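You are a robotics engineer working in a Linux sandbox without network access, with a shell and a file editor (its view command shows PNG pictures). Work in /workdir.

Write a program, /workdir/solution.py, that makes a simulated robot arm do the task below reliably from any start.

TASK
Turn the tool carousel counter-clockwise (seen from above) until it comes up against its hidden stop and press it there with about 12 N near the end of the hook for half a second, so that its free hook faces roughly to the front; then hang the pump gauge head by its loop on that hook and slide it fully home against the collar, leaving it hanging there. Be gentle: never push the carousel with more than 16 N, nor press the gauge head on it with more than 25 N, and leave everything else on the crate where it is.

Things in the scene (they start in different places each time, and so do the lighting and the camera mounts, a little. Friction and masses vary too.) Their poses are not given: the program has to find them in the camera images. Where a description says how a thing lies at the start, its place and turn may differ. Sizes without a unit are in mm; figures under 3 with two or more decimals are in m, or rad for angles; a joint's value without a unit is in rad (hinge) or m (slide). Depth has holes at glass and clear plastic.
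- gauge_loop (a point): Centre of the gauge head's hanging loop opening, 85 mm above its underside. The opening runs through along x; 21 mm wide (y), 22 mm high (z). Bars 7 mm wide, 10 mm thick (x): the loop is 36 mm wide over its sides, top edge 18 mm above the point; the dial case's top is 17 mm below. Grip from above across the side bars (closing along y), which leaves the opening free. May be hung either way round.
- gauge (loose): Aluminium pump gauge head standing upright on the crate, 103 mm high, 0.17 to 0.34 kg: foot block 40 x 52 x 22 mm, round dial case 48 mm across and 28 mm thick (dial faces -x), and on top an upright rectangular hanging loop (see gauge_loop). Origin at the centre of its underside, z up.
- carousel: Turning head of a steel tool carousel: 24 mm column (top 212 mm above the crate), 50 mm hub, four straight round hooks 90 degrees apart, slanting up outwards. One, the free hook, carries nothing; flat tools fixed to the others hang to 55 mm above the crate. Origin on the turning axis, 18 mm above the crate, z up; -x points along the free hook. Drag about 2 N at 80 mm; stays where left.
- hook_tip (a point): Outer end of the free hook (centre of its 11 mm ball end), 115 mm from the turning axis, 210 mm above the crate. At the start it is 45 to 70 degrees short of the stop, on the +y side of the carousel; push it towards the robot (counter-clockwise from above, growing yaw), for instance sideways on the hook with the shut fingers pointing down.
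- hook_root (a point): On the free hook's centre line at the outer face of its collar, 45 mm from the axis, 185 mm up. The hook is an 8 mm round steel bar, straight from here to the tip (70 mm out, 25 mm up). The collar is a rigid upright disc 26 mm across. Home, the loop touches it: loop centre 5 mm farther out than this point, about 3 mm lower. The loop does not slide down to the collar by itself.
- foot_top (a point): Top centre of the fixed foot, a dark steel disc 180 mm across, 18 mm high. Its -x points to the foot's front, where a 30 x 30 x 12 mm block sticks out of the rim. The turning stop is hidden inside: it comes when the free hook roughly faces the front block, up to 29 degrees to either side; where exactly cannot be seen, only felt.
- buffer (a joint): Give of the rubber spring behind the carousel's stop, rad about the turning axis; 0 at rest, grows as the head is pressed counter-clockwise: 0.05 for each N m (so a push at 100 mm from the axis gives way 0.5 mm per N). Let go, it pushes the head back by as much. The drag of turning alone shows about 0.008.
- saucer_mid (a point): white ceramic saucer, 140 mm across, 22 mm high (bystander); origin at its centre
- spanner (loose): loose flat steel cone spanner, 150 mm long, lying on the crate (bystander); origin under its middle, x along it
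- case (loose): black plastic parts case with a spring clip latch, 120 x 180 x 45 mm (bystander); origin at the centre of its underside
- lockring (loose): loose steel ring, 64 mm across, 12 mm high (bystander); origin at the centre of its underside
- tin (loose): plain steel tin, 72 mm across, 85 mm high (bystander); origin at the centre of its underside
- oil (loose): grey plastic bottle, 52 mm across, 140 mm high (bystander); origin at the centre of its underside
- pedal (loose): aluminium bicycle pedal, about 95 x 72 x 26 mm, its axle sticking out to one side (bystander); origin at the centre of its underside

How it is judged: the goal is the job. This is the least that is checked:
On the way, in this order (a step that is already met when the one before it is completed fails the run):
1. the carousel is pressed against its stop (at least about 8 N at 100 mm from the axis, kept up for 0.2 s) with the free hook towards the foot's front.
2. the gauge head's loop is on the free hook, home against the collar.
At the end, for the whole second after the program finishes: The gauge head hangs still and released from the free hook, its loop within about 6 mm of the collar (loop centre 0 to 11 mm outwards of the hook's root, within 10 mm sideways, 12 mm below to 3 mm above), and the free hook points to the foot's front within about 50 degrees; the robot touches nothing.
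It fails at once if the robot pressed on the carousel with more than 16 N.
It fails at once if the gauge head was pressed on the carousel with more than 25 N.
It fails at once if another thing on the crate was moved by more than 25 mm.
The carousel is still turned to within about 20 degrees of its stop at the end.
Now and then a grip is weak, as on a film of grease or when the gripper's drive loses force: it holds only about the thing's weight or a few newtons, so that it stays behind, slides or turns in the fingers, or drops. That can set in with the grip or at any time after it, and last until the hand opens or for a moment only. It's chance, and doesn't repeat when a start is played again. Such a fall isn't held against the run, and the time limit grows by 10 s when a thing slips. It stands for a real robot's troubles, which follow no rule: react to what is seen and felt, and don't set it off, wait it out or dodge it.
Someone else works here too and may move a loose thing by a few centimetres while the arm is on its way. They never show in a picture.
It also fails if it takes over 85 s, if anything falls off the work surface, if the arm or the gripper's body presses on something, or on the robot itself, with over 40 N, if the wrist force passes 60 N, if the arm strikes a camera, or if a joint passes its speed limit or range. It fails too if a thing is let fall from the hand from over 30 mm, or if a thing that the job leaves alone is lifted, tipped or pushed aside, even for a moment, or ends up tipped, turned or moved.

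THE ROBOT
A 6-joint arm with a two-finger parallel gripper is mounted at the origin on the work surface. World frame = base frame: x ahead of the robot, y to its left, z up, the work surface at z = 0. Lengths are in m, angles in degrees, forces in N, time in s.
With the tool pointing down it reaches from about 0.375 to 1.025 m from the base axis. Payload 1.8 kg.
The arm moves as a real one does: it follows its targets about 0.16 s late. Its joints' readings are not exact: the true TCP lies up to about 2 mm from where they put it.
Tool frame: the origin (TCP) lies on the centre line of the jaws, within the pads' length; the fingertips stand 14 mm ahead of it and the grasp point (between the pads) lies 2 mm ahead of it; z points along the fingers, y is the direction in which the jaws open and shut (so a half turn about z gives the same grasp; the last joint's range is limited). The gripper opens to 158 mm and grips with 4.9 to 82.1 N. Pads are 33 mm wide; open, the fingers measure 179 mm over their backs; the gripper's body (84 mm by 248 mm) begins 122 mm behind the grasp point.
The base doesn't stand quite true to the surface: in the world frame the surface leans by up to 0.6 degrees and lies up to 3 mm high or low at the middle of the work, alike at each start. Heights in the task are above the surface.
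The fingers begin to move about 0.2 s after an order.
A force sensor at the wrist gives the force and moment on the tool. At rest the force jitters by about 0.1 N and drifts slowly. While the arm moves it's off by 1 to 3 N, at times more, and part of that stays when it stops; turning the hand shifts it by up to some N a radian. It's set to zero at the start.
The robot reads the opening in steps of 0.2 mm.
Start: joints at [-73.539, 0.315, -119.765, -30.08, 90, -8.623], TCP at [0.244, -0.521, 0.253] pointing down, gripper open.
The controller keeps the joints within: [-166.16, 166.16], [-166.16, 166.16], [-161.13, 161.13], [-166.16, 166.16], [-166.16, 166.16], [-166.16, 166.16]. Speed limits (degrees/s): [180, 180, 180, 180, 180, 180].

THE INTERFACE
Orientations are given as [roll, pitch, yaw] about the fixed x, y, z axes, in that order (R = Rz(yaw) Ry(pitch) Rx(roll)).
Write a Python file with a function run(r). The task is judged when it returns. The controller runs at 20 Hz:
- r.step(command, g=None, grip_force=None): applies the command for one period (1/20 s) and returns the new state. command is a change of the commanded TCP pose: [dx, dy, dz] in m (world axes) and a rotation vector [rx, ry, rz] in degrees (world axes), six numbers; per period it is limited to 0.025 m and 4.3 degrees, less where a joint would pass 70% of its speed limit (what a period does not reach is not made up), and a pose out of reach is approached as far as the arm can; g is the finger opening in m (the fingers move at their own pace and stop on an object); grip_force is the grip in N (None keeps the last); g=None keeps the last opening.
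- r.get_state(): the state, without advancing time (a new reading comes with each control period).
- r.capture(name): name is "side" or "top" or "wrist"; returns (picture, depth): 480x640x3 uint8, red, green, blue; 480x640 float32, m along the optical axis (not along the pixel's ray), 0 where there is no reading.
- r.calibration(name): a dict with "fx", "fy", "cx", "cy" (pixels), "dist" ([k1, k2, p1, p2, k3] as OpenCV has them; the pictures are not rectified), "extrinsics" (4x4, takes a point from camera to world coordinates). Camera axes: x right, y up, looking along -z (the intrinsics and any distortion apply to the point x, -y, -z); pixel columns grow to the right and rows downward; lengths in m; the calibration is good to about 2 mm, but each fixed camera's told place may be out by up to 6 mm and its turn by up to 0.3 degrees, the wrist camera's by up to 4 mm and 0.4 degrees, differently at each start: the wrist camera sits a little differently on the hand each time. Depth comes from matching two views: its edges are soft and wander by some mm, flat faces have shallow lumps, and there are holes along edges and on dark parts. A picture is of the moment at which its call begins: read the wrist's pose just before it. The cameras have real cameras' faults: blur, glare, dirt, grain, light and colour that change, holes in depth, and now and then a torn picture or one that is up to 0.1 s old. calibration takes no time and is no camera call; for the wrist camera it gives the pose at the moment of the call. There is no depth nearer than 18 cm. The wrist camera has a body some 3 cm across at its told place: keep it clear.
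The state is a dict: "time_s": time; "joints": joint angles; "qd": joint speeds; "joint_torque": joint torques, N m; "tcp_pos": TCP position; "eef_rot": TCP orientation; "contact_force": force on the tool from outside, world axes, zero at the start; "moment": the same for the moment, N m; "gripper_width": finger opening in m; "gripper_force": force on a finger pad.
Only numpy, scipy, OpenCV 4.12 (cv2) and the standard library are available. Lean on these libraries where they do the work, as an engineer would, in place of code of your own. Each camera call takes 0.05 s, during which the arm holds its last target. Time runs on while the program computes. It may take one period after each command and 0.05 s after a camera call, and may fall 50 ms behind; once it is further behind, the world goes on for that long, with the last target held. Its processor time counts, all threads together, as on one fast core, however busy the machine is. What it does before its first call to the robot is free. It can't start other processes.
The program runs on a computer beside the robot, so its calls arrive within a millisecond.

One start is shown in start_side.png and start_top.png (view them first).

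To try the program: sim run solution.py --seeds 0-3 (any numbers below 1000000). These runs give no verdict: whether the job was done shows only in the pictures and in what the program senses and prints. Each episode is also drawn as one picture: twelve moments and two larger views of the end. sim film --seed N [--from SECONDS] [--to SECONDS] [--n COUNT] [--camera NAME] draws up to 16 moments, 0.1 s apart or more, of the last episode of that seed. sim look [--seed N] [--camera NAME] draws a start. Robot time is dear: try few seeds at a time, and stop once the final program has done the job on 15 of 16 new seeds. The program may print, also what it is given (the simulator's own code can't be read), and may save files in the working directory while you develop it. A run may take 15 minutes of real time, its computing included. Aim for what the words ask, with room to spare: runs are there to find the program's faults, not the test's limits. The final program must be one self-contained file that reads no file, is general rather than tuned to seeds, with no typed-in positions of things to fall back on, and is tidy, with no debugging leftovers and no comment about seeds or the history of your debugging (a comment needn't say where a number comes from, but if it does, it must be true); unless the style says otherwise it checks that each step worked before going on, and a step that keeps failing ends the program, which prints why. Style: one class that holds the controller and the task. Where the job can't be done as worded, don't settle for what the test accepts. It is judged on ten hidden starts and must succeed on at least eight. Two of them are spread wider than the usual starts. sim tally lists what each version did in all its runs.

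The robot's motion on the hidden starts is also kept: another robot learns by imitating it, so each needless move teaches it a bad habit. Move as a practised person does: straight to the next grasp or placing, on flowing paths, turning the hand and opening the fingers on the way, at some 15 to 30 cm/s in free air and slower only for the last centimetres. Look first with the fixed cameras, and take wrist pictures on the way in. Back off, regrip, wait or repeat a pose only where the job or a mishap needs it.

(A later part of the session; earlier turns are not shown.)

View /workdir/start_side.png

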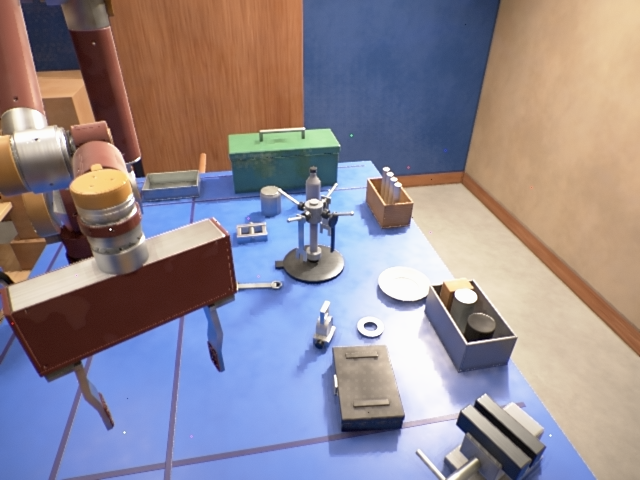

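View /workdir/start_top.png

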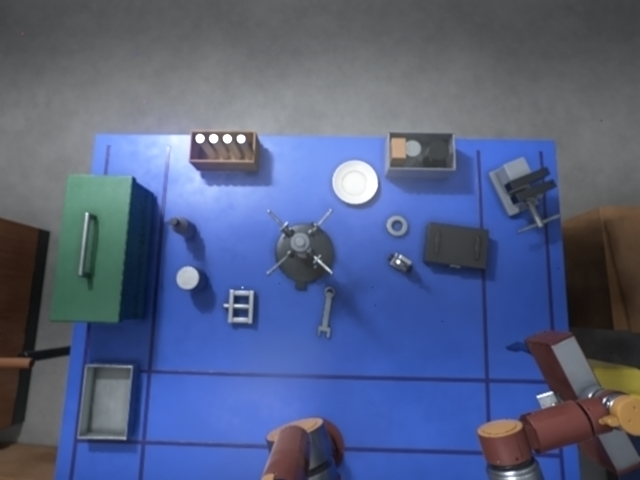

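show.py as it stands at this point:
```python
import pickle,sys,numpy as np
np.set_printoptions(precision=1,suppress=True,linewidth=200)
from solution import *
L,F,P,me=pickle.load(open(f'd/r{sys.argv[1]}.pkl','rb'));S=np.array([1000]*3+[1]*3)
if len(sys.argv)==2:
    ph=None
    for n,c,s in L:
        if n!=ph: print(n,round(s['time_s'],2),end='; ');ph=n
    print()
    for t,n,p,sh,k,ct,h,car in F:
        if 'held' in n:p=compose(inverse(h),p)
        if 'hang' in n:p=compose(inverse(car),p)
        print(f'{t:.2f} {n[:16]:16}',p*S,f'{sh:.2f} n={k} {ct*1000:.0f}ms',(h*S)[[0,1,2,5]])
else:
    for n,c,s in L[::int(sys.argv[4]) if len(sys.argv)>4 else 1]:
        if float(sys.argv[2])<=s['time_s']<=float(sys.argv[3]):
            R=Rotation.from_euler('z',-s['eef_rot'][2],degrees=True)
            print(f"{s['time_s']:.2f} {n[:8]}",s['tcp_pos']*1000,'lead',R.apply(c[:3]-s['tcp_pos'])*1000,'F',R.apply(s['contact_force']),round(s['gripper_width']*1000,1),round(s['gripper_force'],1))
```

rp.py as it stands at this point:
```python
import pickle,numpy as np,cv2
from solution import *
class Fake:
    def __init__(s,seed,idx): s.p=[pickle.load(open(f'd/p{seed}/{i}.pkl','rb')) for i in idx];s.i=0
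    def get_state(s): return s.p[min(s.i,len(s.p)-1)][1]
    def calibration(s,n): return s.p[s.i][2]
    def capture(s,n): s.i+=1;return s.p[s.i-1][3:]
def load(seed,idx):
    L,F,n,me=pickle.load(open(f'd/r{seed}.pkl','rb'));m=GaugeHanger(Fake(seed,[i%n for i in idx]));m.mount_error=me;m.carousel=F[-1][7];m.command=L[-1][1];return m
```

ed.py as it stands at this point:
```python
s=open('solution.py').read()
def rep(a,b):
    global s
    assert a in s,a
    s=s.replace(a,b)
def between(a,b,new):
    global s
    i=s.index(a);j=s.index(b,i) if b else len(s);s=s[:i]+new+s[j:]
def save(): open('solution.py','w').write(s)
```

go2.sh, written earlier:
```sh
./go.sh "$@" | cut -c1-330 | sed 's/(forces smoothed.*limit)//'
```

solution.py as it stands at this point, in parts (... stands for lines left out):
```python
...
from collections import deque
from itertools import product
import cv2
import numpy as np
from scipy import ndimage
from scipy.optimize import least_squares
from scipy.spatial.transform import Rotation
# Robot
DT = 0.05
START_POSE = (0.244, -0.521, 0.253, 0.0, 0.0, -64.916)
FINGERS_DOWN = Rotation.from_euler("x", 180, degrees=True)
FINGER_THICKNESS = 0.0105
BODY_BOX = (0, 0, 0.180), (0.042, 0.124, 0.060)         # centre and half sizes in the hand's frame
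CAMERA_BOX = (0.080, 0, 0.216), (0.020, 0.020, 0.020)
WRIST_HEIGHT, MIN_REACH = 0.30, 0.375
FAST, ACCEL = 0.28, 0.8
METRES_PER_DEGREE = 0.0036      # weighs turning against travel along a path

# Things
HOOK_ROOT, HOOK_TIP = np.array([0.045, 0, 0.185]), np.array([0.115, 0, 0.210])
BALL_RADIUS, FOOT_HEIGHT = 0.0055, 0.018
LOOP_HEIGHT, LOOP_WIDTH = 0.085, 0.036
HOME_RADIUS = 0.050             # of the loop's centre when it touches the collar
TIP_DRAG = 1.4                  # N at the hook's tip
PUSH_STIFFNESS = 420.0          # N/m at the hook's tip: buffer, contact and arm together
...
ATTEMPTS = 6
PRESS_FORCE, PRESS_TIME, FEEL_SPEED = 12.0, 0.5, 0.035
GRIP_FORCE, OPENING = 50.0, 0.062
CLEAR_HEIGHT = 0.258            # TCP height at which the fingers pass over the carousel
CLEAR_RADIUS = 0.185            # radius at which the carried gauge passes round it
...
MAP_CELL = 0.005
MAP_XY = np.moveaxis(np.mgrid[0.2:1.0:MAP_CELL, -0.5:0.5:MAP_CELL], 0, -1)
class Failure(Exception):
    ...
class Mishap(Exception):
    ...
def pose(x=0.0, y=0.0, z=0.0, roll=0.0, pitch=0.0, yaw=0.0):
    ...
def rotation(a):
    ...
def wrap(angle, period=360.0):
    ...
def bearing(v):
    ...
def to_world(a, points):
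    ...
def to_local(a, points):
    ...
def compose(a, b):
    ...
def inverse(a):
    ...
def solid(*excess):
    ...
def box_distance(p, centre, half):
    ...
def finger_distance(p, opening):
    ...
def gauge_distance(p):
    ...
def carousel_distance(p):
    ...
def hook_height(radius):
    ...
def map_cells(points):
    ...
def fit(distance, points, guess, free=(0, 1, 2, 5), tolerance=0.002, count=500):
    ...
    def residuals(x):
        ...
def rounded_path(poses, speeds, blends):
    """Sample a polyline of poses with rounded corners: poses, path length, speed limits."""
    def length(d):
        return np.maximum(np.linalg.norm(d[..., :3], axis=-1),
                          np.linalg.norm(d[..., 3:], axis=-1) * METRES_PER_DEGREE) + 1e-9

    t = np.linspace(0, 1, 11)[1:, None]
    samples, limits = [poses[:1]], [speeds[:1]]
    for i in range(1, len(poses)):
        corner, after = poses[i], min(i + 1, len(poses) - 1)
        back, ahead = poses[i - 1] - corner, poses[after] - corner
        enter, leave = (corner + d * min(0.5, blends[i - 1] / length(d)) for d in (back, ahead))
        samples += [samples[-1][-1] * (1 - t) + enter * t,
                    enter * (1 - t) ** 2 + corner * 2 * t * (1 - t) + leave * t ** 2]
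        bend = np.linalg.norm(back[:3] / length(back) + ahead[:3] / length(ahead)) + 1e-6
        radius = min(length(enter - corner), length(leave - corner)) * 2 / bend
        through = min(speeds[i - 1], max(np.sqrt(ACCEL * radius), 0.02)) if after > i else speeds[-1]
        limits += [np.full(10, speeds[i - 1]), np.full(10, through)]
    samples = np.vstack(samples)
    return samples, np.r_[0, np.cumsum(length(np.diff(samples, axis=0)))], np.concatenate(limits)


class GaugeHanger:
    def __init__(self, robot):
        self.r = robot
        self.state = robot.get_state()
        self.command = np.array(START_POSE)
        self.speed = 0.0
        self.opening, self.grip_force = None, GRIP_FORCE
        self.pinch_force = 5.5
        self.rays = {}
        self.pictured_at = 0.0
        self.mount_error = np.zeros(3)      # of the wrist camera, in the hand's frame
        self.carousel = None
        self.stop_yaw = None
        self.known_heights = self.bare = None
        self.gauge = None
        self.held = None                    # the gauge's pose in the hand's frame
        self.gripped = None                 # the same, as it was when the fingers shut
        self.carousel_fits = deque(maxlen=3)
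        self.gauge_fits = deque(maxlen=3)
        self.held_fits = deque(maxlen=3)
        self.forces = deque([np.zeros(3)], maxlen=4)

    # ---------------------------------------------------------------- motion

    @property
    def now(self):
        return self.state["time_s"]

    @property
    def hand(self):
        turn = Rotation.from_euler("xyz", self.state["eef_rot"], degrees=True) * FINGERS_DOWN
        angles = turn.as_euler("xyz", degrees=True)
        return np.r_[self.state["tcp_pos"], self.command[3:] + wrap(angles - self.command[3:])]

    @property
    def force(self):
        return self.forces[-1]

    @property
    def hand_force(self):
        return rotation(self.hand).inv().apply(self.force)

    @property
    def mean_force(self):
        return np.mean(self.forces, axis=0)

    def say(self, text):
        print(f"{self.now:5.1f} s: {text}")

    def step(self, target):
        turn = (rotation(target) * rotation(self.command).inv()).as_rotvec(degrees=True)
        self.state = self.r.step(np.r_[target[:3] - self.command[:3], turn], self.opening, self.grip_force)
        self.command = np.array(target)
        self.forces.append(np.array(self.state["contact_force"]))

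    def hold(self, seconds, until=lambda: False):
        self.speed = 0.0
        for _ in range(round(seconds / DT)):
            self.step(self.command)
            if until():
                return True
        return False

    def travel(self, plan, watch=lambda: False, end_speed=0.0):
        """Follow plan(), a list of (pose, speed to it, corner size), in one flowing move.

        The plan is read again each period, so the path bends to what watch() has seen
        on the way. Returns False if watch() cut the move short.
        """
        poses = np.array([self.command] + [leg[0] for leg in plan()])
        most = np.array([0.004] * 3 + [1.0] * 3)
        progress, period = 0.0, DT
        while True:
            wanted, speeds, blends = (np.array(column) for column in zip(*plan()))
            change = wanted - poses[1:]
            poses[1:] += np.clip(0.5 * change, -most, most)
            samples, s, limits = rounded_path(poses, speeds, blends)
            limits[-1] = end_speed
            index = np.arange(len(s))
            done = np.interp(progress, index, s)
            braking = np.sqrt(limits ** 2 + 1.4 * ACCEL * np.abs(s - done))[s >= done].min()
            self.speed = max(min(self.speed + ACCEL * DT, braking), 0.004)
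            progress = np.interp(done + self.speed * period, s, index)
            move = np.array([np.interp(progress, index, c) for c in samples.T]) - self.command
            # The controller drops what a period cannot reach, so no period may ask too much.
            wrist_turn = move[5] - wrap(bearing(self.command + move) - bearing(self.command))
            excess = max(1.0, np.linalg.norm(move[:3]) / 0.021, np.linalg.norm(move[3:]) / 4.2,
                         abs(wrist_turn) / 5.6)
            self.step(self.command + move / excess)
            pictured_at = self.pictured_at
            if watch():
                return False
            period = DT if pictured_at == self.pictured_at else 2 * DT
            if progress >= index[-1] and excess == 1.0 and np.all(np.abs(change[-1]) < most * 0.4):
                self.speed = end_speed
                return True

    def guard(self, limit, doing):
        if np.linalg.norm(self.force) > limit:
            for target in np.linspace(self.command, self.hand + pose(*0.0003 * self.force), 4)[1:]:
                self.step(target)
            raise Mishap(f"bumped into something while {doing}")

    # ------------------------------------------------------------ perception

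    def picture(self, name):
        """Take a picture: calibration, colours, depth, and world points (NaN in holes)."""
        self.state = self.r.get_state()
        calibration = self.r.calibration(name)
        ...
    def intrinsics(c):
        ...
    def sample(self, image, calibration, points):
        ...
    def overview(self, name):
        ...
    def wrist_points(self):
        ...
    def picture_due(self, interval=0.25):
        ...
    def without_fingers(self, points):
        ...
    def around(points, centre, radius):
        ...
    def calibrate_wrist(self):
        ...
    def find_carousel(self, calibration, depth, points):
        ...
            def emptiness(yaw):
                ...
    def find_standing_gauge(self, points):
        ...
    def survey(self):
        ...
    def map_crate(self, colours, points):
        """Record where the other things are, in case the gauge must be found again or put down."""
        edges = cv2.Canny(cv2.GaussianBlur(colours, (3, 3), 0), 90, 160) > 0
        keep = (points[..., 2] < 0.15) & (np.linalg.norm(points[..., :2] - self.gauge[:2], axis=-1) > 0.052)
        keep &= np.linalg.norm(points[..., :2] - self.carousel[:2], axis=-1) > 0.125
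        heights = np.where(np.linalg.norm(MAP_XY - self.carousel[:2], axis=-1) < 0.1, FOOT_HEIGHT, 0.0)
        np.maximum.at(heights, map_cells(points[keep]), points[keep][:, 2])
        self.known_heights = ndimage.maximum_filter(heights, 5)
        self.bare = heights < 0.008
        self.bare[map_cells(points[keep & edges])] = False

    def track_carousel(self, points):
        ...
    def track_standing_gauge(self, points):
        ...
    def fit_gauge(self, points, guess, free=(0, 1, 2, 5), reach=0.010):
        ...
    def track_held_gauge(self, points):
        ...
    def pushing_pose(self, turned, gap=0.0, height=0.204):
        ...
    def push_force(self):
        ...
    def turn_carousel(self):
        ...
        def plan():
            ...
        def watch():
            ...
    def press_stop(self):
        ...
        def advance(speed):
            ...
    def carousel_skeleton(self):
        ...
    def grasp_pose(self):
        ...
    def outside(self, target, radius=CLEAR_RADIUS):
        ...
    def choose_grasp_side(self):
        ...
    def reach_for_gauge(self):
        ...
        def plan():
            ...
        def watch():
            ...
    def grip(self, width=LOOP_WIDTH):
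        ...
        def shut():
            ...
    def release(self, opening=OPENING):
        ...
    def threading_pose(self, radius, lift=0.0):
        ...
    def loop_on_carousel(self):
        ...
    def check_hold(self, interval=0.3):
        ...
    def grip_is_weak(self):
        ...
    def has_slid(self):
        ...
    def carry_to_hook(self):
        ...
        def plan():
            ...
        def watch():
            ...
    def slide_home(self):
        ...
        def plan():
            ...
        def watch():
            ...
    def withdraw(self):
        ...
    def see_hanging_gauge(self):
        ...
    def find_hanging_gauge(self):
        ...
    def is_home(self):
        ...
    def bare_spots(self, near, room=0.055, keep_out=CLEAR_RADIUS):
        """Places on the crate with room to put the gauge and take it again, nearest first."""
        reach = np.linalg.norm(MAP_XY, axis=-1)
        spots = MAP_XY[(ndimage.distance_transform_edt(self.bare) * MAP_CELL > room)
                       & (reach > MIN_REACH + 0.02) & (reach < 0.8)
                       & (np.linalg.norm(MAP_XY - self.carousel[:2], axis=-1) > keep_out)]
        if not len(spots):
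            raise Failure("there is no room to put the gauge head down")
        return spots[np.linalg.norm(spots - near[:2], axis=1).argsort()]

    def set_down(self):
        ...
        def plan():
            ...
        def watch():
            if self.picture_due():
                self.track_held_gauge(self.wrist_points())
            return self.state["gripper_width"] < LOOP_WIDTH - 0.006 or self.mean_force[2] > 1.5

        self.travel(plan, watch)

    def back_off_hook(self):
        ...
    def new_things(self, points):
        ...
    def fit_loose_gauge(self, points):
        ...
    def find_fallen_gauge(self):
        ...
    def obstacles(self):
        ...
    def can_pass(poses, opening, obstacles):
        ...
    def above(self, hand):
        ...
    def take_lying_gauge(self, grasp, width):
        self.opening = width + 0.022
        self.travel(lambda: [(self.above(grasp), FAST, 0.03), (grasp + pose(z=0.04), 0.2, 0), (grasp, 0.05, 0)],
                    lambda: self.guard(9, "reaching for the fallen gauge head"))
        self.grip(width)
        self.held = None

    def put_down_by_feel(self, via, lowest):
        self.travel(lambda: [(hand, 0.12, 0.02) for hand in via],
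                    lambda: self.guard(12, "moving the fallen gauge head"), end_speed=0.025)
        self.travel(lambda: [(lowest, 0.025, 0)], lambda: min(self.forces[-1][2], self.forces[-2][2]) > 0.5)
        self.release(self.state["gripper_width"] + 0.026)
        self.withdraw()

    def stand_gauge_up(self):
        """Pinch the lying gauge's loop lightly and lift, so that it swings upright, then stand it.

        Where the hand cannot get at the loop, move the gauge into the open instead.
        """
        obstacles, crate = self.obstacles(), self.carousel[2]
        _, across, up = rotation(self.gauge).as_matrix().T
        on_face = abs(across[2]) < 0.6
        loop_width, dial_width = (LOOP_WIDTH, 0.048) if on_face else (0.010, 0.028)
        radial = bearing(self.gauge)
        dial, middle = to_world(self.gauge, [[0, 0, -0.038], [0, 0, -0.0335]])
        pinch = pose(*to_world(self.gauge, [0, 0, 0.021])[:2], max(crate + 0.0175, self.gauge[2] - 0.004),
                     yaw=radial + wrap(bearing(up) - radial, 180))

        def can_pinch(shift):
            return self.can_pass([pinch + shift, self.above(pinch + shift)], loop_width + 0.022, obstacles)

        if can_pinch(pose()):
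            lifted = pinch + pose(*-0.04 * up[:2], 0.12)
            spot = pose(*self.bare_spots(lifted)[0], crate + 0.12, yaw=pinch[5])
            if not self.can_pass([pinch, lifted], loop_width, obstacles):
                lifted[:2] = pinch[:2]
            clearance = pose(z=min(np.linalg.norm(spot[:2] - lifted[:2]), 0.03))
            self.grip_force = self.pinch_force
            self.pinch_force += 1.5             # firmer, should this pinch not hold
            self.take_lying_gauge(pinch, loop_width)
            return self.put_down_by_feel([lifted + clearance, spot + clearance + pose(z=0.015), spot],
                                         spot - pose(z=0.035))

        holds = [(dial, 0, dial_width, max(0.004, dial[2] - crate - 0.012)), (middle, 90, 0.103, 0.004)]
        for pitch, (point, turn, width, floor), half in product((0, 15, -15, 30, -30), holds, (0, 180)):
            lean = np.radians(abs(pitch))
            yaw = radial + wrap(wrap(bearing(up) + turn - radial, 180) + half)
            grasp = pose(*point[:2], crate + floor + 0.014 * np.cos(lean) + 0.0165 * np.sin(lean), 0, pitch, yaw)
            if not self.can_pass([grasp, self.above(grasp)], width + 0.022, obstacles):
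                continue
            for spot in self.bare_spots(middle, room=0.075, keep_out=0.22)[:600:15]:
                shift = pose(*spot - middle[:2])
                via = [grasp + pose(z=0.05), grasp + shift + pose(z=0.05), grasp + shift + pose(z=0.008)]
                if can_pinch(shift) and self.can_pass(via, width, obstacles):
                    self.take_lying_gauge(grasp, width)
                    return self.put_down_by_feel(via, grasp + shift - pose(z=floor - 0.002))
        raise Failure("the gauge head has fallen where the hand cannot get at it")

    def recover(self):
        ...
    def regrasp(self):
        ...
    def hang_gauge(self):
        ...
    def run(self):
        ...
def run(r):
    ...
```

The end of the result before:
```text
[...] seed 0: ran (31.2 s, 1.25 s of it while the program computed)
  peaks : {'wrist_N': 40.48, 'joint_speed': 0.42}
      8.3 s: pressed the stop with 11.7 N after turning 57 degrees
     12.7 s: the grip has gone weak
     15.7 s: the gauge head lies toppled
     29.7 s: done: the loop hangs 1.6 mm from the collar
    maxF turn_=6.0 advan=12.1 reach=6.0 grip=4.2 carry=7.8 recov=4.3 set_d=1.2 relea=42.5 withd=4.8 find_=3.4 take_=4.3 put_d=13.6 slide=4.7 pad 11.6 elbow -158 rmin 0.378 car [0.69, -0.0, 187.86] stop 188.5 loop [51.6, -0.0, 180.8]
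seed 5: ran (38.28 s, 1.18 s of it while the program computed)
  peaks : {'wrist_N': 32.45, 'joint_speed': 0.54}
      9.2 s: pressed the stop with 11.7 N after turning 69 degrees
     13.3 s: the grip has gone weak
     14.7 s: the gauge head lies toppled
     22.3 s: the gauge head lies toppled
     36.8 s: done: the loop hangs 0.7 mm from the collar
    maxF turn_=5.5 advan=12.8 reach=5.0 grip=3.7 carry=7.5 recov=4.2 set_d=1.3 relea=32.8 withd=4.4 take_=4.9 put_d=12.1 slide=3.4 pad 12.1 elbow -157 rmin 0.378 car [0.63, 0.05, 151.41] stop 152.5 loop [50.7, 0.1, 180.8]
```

```bash
cd /workdir; python3 show.py 1 17.5 22.4 2 | cut -c1-120; python3 - <<'E'
from rp import *
rows=[]
for seed in (1,7,3,5):
    m=load(seed,[1]);m.survey();room=ndimage.distance_transform_edt(m.bare)*MAP_CELL
    im=np.dstack([m.bare*120+(room>.055)*120,m.bare*120+(room>.075)*120,(m.known_heights>.008)*250]).astype(np.uint8)
    rows.append(cv2.resize(im[::-1,::-1],None,fx=3,fy=3,interpolation=0))
cv2.imwrite('d/f.png',np.vstack([np.hstack(rows[:2]),np.hstack(rows[2:])]))
E
sim film --seed 1 --from 19 --to 22.3 --n 12 --camera wrist
```

View /workdir/d/f.png

```text
17.53 take_lyi [559.5   0.5  57.1] lead [ -1.4  -4.2 -10.9] F [-0.4  1.1  0.4] 32.0 0.0
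17.63 take_lyi [557.5   0.8  47.8] lead [-0.4 -2.5 -9.4] F [ 0.1 -1.  -0.2] 32.0 0.0
17.73 take_lyi [556.4   0.5  39. ] lead [-0.3 -1.4 -8.5] F [-0.9  0.7  0.1] 32.0 0.0
17.83 take_lyi [555.9   0.4  30.5] lead [-0.2 -0.8 -7.9] F [-0.5  0.1 -0. ] 32.0 0.0
17.93 grip [554.9   0.4  22.5] lead [ 0.   0.1 -3.4] F [-0.7  0.9 -1. ] 32.0 0.0
18.03 grip [554.2   0.5  18.9] lead [0.4 0.7 0.2] F [-0.4 -0.2 -0.7] 32.0 0.0
18.13 grip [555.2   0.3  19. ] lead [-0.1 -0.2  0.1] F [0.1 0.1 0.1] 25.4 0.0
18.23 grip [555.2   0.4  19. ] lead [-0.1 -0.2  0. ] F [ 0.  -0.3  0.1] 10.0 5.5
18.33 grip [555.2   0.4  19. ] lead [-0.1 -0.2  0. ] F [ 0.1 -0.2 -0.1] 10.0 5.5
18.43 put_down [555.2   0.4  19.1] lead [-0.6 -0.2  1.9] F [ 0.2 -0.1  0. ] 10.0 5.5
18.53 put_down [554.    0.4  20.1] lead [-2.8  0.9 10.5] F [ 0.3 -0.6 -1.3] 10.0 5.5
18.63 put_down [552.8   1.3  29.1] lead [-5.2  1.7 15.2] F [ 0.6 -0.1 -2. ] 10.0 5.5
18.73 put_down [553.1   3.8  42.9] lead [-6.5  0.7 14.8] F [ 1.2 -0.5  0.5] 10.0 5.5
18.83 put_down [551.4   7.   55.9] lead [-6.4  1.3 15.1] F [-0.5  0.3 -0.1] 9.8 5.4
18.93 put_down [548.9  10.5  68.5] lead [-5.8  2.5 15.8] F [0.7 0.5 0.5] 1.4 0.0
19.03 put_down [545.6  14.1  80.3] lead [-4.9  4.5 17.1] F [-0.8 -0.9 -0.1] 0.5 0.0
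19.13 put_down [544.5  17.4  93.3] lead [-4.9  4.6 17.2] F [ 1.5 -0.9 -0.9] 0.5 0.0
19.23 put_down [543.5  20.7 106.4] lead [-4.9  4.5 17.2] F [ 1.3  1.1 -0.1] 0.5 0.0
19.33 put_down [541.8  24.2 120. ] lead [-5.1  5.  18.7] F [ 0.6 -0.8 -0.2] 0.5 0.0
19.43 put_down [541.   27.8 134.9] lead [-5.3  4.5 18.2] F [ 0.4  0.1 -0. ] 0.5 0.0
19.53 put_down [539.6  31.6 148.6] lead [-7.1  1.7 14.8] F [1.6 0.2 0.2] 0.5 0.0
19.63 put_down [535.2  36.5 159.1] lead [-10.   -2.6   9.2] F [ 0.6 -1.3 -0.2] 0.5 0.0
19.73 put_down [530.4  42.5 167.7] lead [-12.9  -9.2   0.8] F [1.7 0.6 2. ] 0.5 0.0
19.83 put_down [516.9  50.6 167.6] lead [-12.   -9.1   0.6] F [1.  1.2 0.3] 0.5 0.0
19.93 put_down [503.1  58.9 166.9] lead [-11.   -8.8   1. ] F [ 0.4 -0.7 -0.9] 0.5 0.0
20.03 put_down [491.1  66.5 167.2] lead [-9.2 -8.2  0.4] F [-0.5 -1.  -0.3] 0.5 0.0
20.13 put_down [479.8  73.2 167.3] lead [-9.3 -8.8 -0. ] F [-0.8 -0.8  0.8] 0.5 0.0
20.23 put_down [467.7  79.9 166.9] lead [-9.5 -9.1 -0. ] F [-1.5  1.1  0.5] 0.5 0.0
20.33 put_down [455.9  86.7 166.1] lead [-8.3 -8.2 -3.3] F [ 0.6 -0.2  1.2] 0.5 0.0
20.43 put_down [444.7  92.2 159.7] lead [-3.8 -3.3 -7.8] F [-1.8  0.7 -1.4] 0.5 0.0
20.53 put_down [441.  95. 152.] lead [ -0.3  -0.9 -12.4] F [-1.8  0.4  1.9] 0.5 0.0
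20.63 put_down [439.8  95.4 140.5] lead [  0.4   0.1 -13.2] F [ 0.4 -1.  -0.1] 0.5 0.0
20.73 put_down [438.4  95.3 129. ] lead [ 0.8  1.4 -7.4] F [ 0.5  0.  -0.9] 0.5 0.0
20.83 put_down [438.7  95.5 122.9] lead [ 0.9  1.1 -5.4] F [ 0.4 -0.6  0.2] 0.5 0.0
20.93 put_down [440.7  95.5 118.4] lead [ 0.3 -0.8 -7.3] F [0.8 0.  0.4] 0.5 0.0
21.03 put_down [439.7  95.4 111.9] lead [ 0.5  0.1 -4.9] F [ 0.2 -0.2 -0.5] 0.5 0.0
21.13 put_down [440.3  95.4 106.7] lead [ 0.3 -0.4 -6.1] F [-0.4 -0.1 -0. ] 0.5 0.0
21.23 put_down [439.7  95.4 100.8] lead [ 0.5  0.2 -4.3] F [ 0.1 -1.4 -1. ] 0.5 0.0
21.33 put_down [440.3  95.4  95.8] lead [ 0.3 -0.4 -5.7] F [0.2 0.3 0.4] 0.5 0.0
21.43 release [439.6  95.4  90.1] lead [ 0.5  0.2 -3.5] F [ 0.2 -0.   0. ] 0.5 0.0
21.53 release [439.3  95.3  86.7] lead [ 0.5  0.6 -0.1] F [-0.1 -0.7 -0.3] 0.5 0.0
21.63 release [439.8  95.4  86.2] lead [0.5 0.1 0.3] F [0.4 0.1 0.1] 7.0 0.0
21.73 withdraw [440.1  95.5  86.4] lead [ 0.4 -0.2  0.2] F [ 0.1 -0.1  0.5] 23.6 0.0
21.83 withdraw [439.9  95.5  86.5] lead [ 0.5 -0.1  6. ] F [-0.1  0.7 -0.2] 26.1 0.0
21.93 withdraw [436.   95.5  90.4] lead [ 1.7  3.6 16.1] F [-0.7  0.4 -2.1] 26.5 0.0
22.03 withdraw [435.   95.3 103.2] lead [ 1.8  4.6 22.1] F [-0.1 -0.5 -1.7] 26.5 0.0
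22.13 withdraw [436.8  95.2 121.6] lead [ 1.2  3.  22.3] F [ 0.4  1.1 -0.9] 26.5 0.0
22.23 withdraw [436.9  95.3 139.8] lead [ 1.3  2.8 22.3] F [ 0.5  0.8 -0.1] 26.5 0.0
22.33 withdraw [437.   95.4 157.8] lead [ 1.3  2.7 22.2] F [ 0.4 -0.4  1.1] 26.5 0.0
picture: /workdir/pics/part_1_1.png
```

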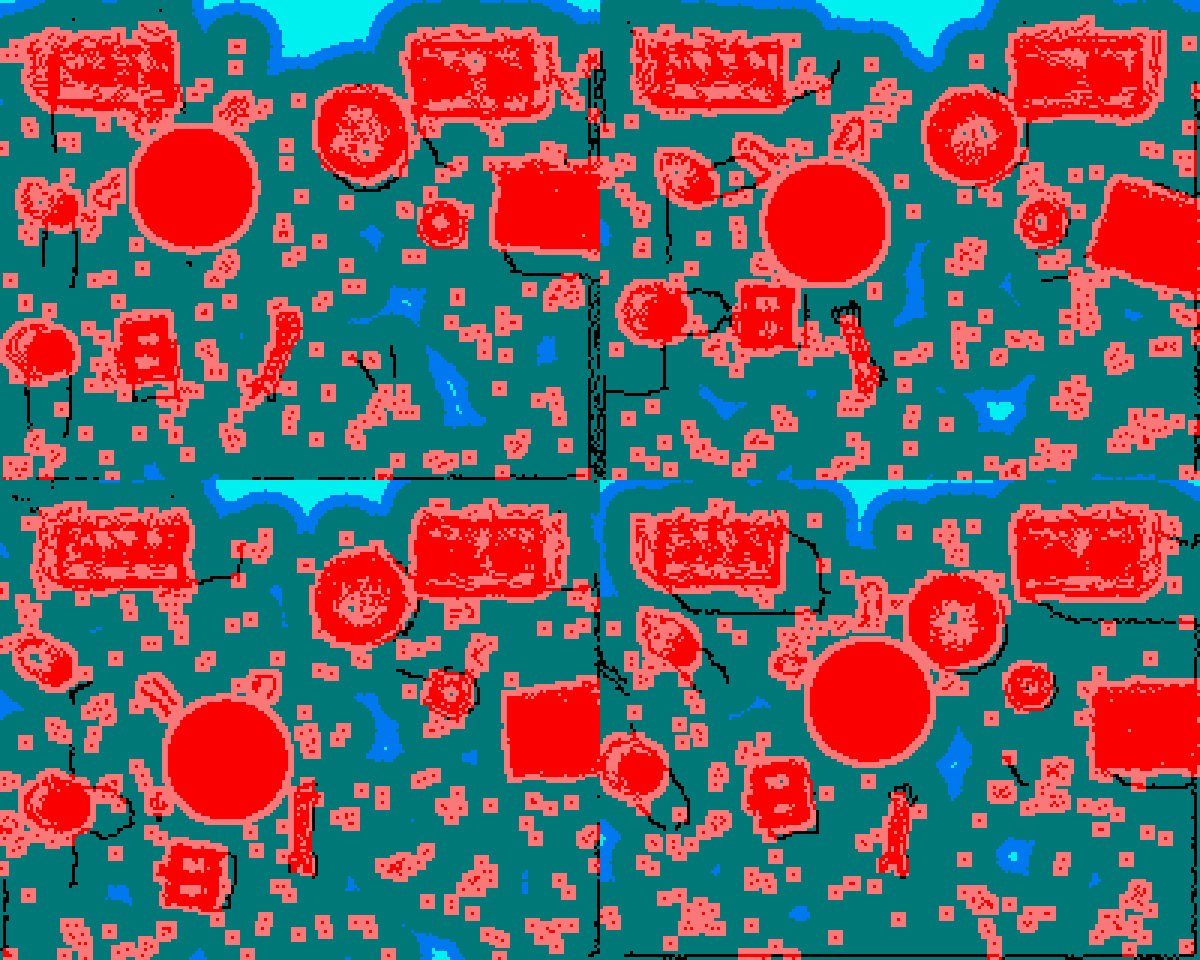

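```bash
cd /workdir; python3 - <<'E'
from ed import *
between("        edges = cv2.Canny","        self.known_heights = nd",'''        edges = cv2.Canny(cv2.GaussianBlur(colours, (3, 3), 0), 150, 250) > 0
        z = cv2.medianBlur(np.nan_to_num(points[..., 2]), 3)
        thin_and_high = ndimage.binary_opening(~(points[..., 2] < 0.15), np.ones((2, 2)))
        keep = (points[..., 2] < 0.15) & ~ndimage.maximum_filter(thin_and_high, 5)
        keep &= np.linalg.norm(points[..., :2] - self.gauge[:2], axis=-1) > 0.058
        keep &= np.linalg.norm(points[..., :2] - self.carousel[:2], axis=-1) > 0.1
        heights = np.where(np.linalg.norm(MAP_XY - self.carousel[:2], axis=-1) < 0.093, FOOT_HEIGHT, 0.0)
        np.maximum.at(heights, map_cells(points[keep]), z[keep])
''')
rep("self.bare = heights < 0.008","self.bare = heights < 0.009")
between("    def guard","    # ------------------------------------------------------------ perception",'''    def give_way(self):
        """Take back the motion that was ordered but is not yet done, and the load with it."""
        for target in np.linspace(self.command, self.hand + pose(*0.0002 * self.force), 3)[1:]:
            self.step(self.command + np.clip(target - self.command, -MAX_CORRECTION * 2, MAX_CORRECTION * 2))
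        self.speed = 0.0

    def guard(self, limit, doing):
        if np.linalg.norm(self.force) > limit:
            self.give_way()
            raise Mishap(f"bumped into something while {doing}")

''')
rep("        most = np.array([0.004] * 3 + [1.0] * 3)\n","");rep("-most, most","-MAX_CORRECTION, MAX_CORRECTION");rep("< most * 0.4","< 0.4 * MAX_CORRECTION")
rep("\n# Things","MAX_CORRECTION = np.array([0.004] * 3 + [1.0] * 3)      # of a waypoint, per period\n\n# Things")
between("    def put_down_by_feel","    def stand_gauge_up",'''    def put_down_by_feel(self, via, lowest):
        width = self.state["gripper_width"]

        def watch():
            self.guard(12, "moving the fallen gauge head")
            if self.state["gripper_width"] < width - 0.007:
                raise Mishap("the fallen gauge head slipped out of the fingers")

        self.travel(lambda: [(hand, 0.15 if i else 0.08, 0.02) for i, hand in enumerate(via)], watch, 0.015)
        self.travel(lambda: [(lowest, 0.015, 0)], lambda: self.force[2] > 1.5)
        self.opening = width + 0.026
        self.give_way()
        self.release(self.opening)
        self.withdraw()

''')
rep("[0, 0, 0.021])[:2], max(crate + 0.0175, self.gauge[2] - 0.004)","[0, 0, 0.012])[:2], max(crate + 0.017, self.gauge[2] + 0.005)")
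rep("""            lifted = pinch + pose(*-0.04 * up[:2], 0.12)
""","""            lifted = pose(*pinch[:2] - 0.05 * up[:2], crate + 0.125, yaw=pinch[5])
""")
rep("crate + 0.12, yaw","crate + 0.112, yaw");rep("spot - pose(z=0.035)","spot - pose(z=0.025)")
rep("""            return self.state["gripper_width"] < LOOP_WIDTH - 0.006 or self.mean_force[2] > 1.5

        self.travel(plan, watch)
""","""            landed = self.mean_force[2] > 1.5 or self.force[2] > 6
            return landed or self.state["gripper_width"] < LOOP_WIDTH - 0.006

        if not self.travel(plan, watch):
            self.give_way()
""")
rep("0.30, 0.375","0.30, 0.365");rep("MIN_REACH + 0.02","MIN_REACH + 0.03")
save()
E
INJ=inj_drop.py bash go2.sh 1 7 3 5 2
```

```text
seed 1: stopped at 105.01 s: out of time (105.01 s, 4.12 s of it while the program computed)
  peaks : {'wrist_N': 11.74, 'joint_speed': 0.49}
      8.6 s: pressed the stop with 11.2 N after turning 57 degrees
     13.3 s: the grip has gone weak
     14.8 s: the gauge head lies toppled
     22.0 s: the gauge head lies toppled
     28.5 s: the gauge head lies toppled
     34.9 s: the gauge head lies toppled
     42.8 s: the gauge head does not stand up
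     43.2 s: the gauge head lies toppled
     49.5 s: the gauge head lies toppled
     56.1 s: the gauge head lies toppled
     62.6 s: the gauge head lies toppled
     69.4 s: the gauge head does not stand up
     69.9 s: the gauge head lies toppled
     76.9 s: the gauge head lies toppled
     84.3 s: the gauge head lies toppled
     90.9 s: the gauge head lies toppled
     97.7 s: the gauge head does not stand up
     98.2 s: the gauge head lies toppled
    maxF turn_=5.3 advan=13.0 reach=5.7 grip=3.0 carry=7.3 recov=5.9 set_d=1.7 give_=10.3 relea=5.3 withd=4.5 take_=7.4 put_d=8.1 pad 11.6 elbow -147 rmin 0.452 car [0.69, 0.17, 179.8] stop 180.5 loop [181.7, -13.3, 10.8]
seed 7: ran (15.77 s, 0.38 s of it while the program computed)
  peaks : {'wrist_N': 12.3, 'joint_speed': 0.27}
      8.3 s: pressed the stop with 12.0 N after turning 52 degrees
     12.5 s: the grip has gone weak
     14.1 s: the gauge head lies toppled
     14.4 s: stopped: the gauge head has fallen where the hand cannot get at it
    maxF turn_=5.4 advan=12.9 reach=5.6 grip=3.5 carry=7.6 recov=4.5 set_d=2.0 give_=2.4 relea=4.0 withd=3.3 pad 12.1 elbow -136 rmin 0.43 car [0.63, 0.12, 195.56] stop 197.0 loop [164.1, -132.2, 14.4]
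seed 3: ran (19.45 s, 0.85 s of it while the program computed)
  peaks : {'wrist_N': 11.96, 'joint_speed': 0.3}; upsets: ['gauge was moved 25 mm at 9.8 s']
      8.7 s: pressed the stop with 11.2 N after turning 68 degrees
     13.2 s: the grip has gone weak
     17.6 s: the gauge head lies toppled
     18.0 s: stopped: the gauge head has fallen where the hand cannot get at it
    maxF turn_=6.8 advan=12.3 reach=5.8 grip=2.0 carry=7.8 recov=4.3 set_d=2.5 give_=5.4 relea=4.1 withd=2.5 find_=2.9 pad 11.8 elbow -143 rmin 0.361 car [0.53, 0.12, 203.93] stop 205.3 loop [280.6, -63.7, 12.2]
seed 5: ran (41.8 s, 1.55 s of it while the program computed)
  peaks : {'wrist_N': 12.16, 'joint_speed': 0.6}
      9.2 s: pressed the stop with 11.7 N after turning 69 degrees
     13.3 s: the grip has gone weak
     17.6 s: the gauge head lies toppled
     24.4 s: the gauge head lies toppled
     40.2 s: done: the loop hangs 1.0 mm from the collar
    maxF turn_=5.5 advan=12.8 reach=6.4 grip=3.9 carry=7.7 recov=4.2 set_d=2.1 give_=9.9 relea=6.3 withd=4.7 find_=4.3 take_=3.2 put_d=6.6 slide=3.7 pad 12.1 elbow -157 rmin 0.38 car [0.63, 0.05, 151.42] stop 152.5 loop [51.0, -0.2, 180.8]
seed 2: ran (35.81 s, 1.21 s of it while the program computed)
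  peaks : {'wrist_N': 11.92, 'joint_speed': 0.5}; upsets: ['gauge was moved 19 mm at 10.0 s']
      8.2 s: pressed the stop with 11.3 N after turning 64 degrees
     12.6 s: the grip has gone weak
     14.2 s: the gauge head lies toppled
     22.9 s: the gauge head is not where it was seen
     27.1 s: the grip has gone weak
     34.3 s: done: the loop hangs 1.4 mm from the collar
    maxF turn_=5.8 advan=12.6 reach=5.9 grip=2.2 carry=10.2 recov=4.8 set_d=2.5 give_=11.3 relea=8.9 withd=3.3 take_=3.6 put_d=5.0 regra=1.0 slide=4.1 pad 11.7 elbow -148 rmin 0.361 car [0.54, -0.04, 149.89] stop 151.6 loop [51.4, -0.7, 180.6]
```

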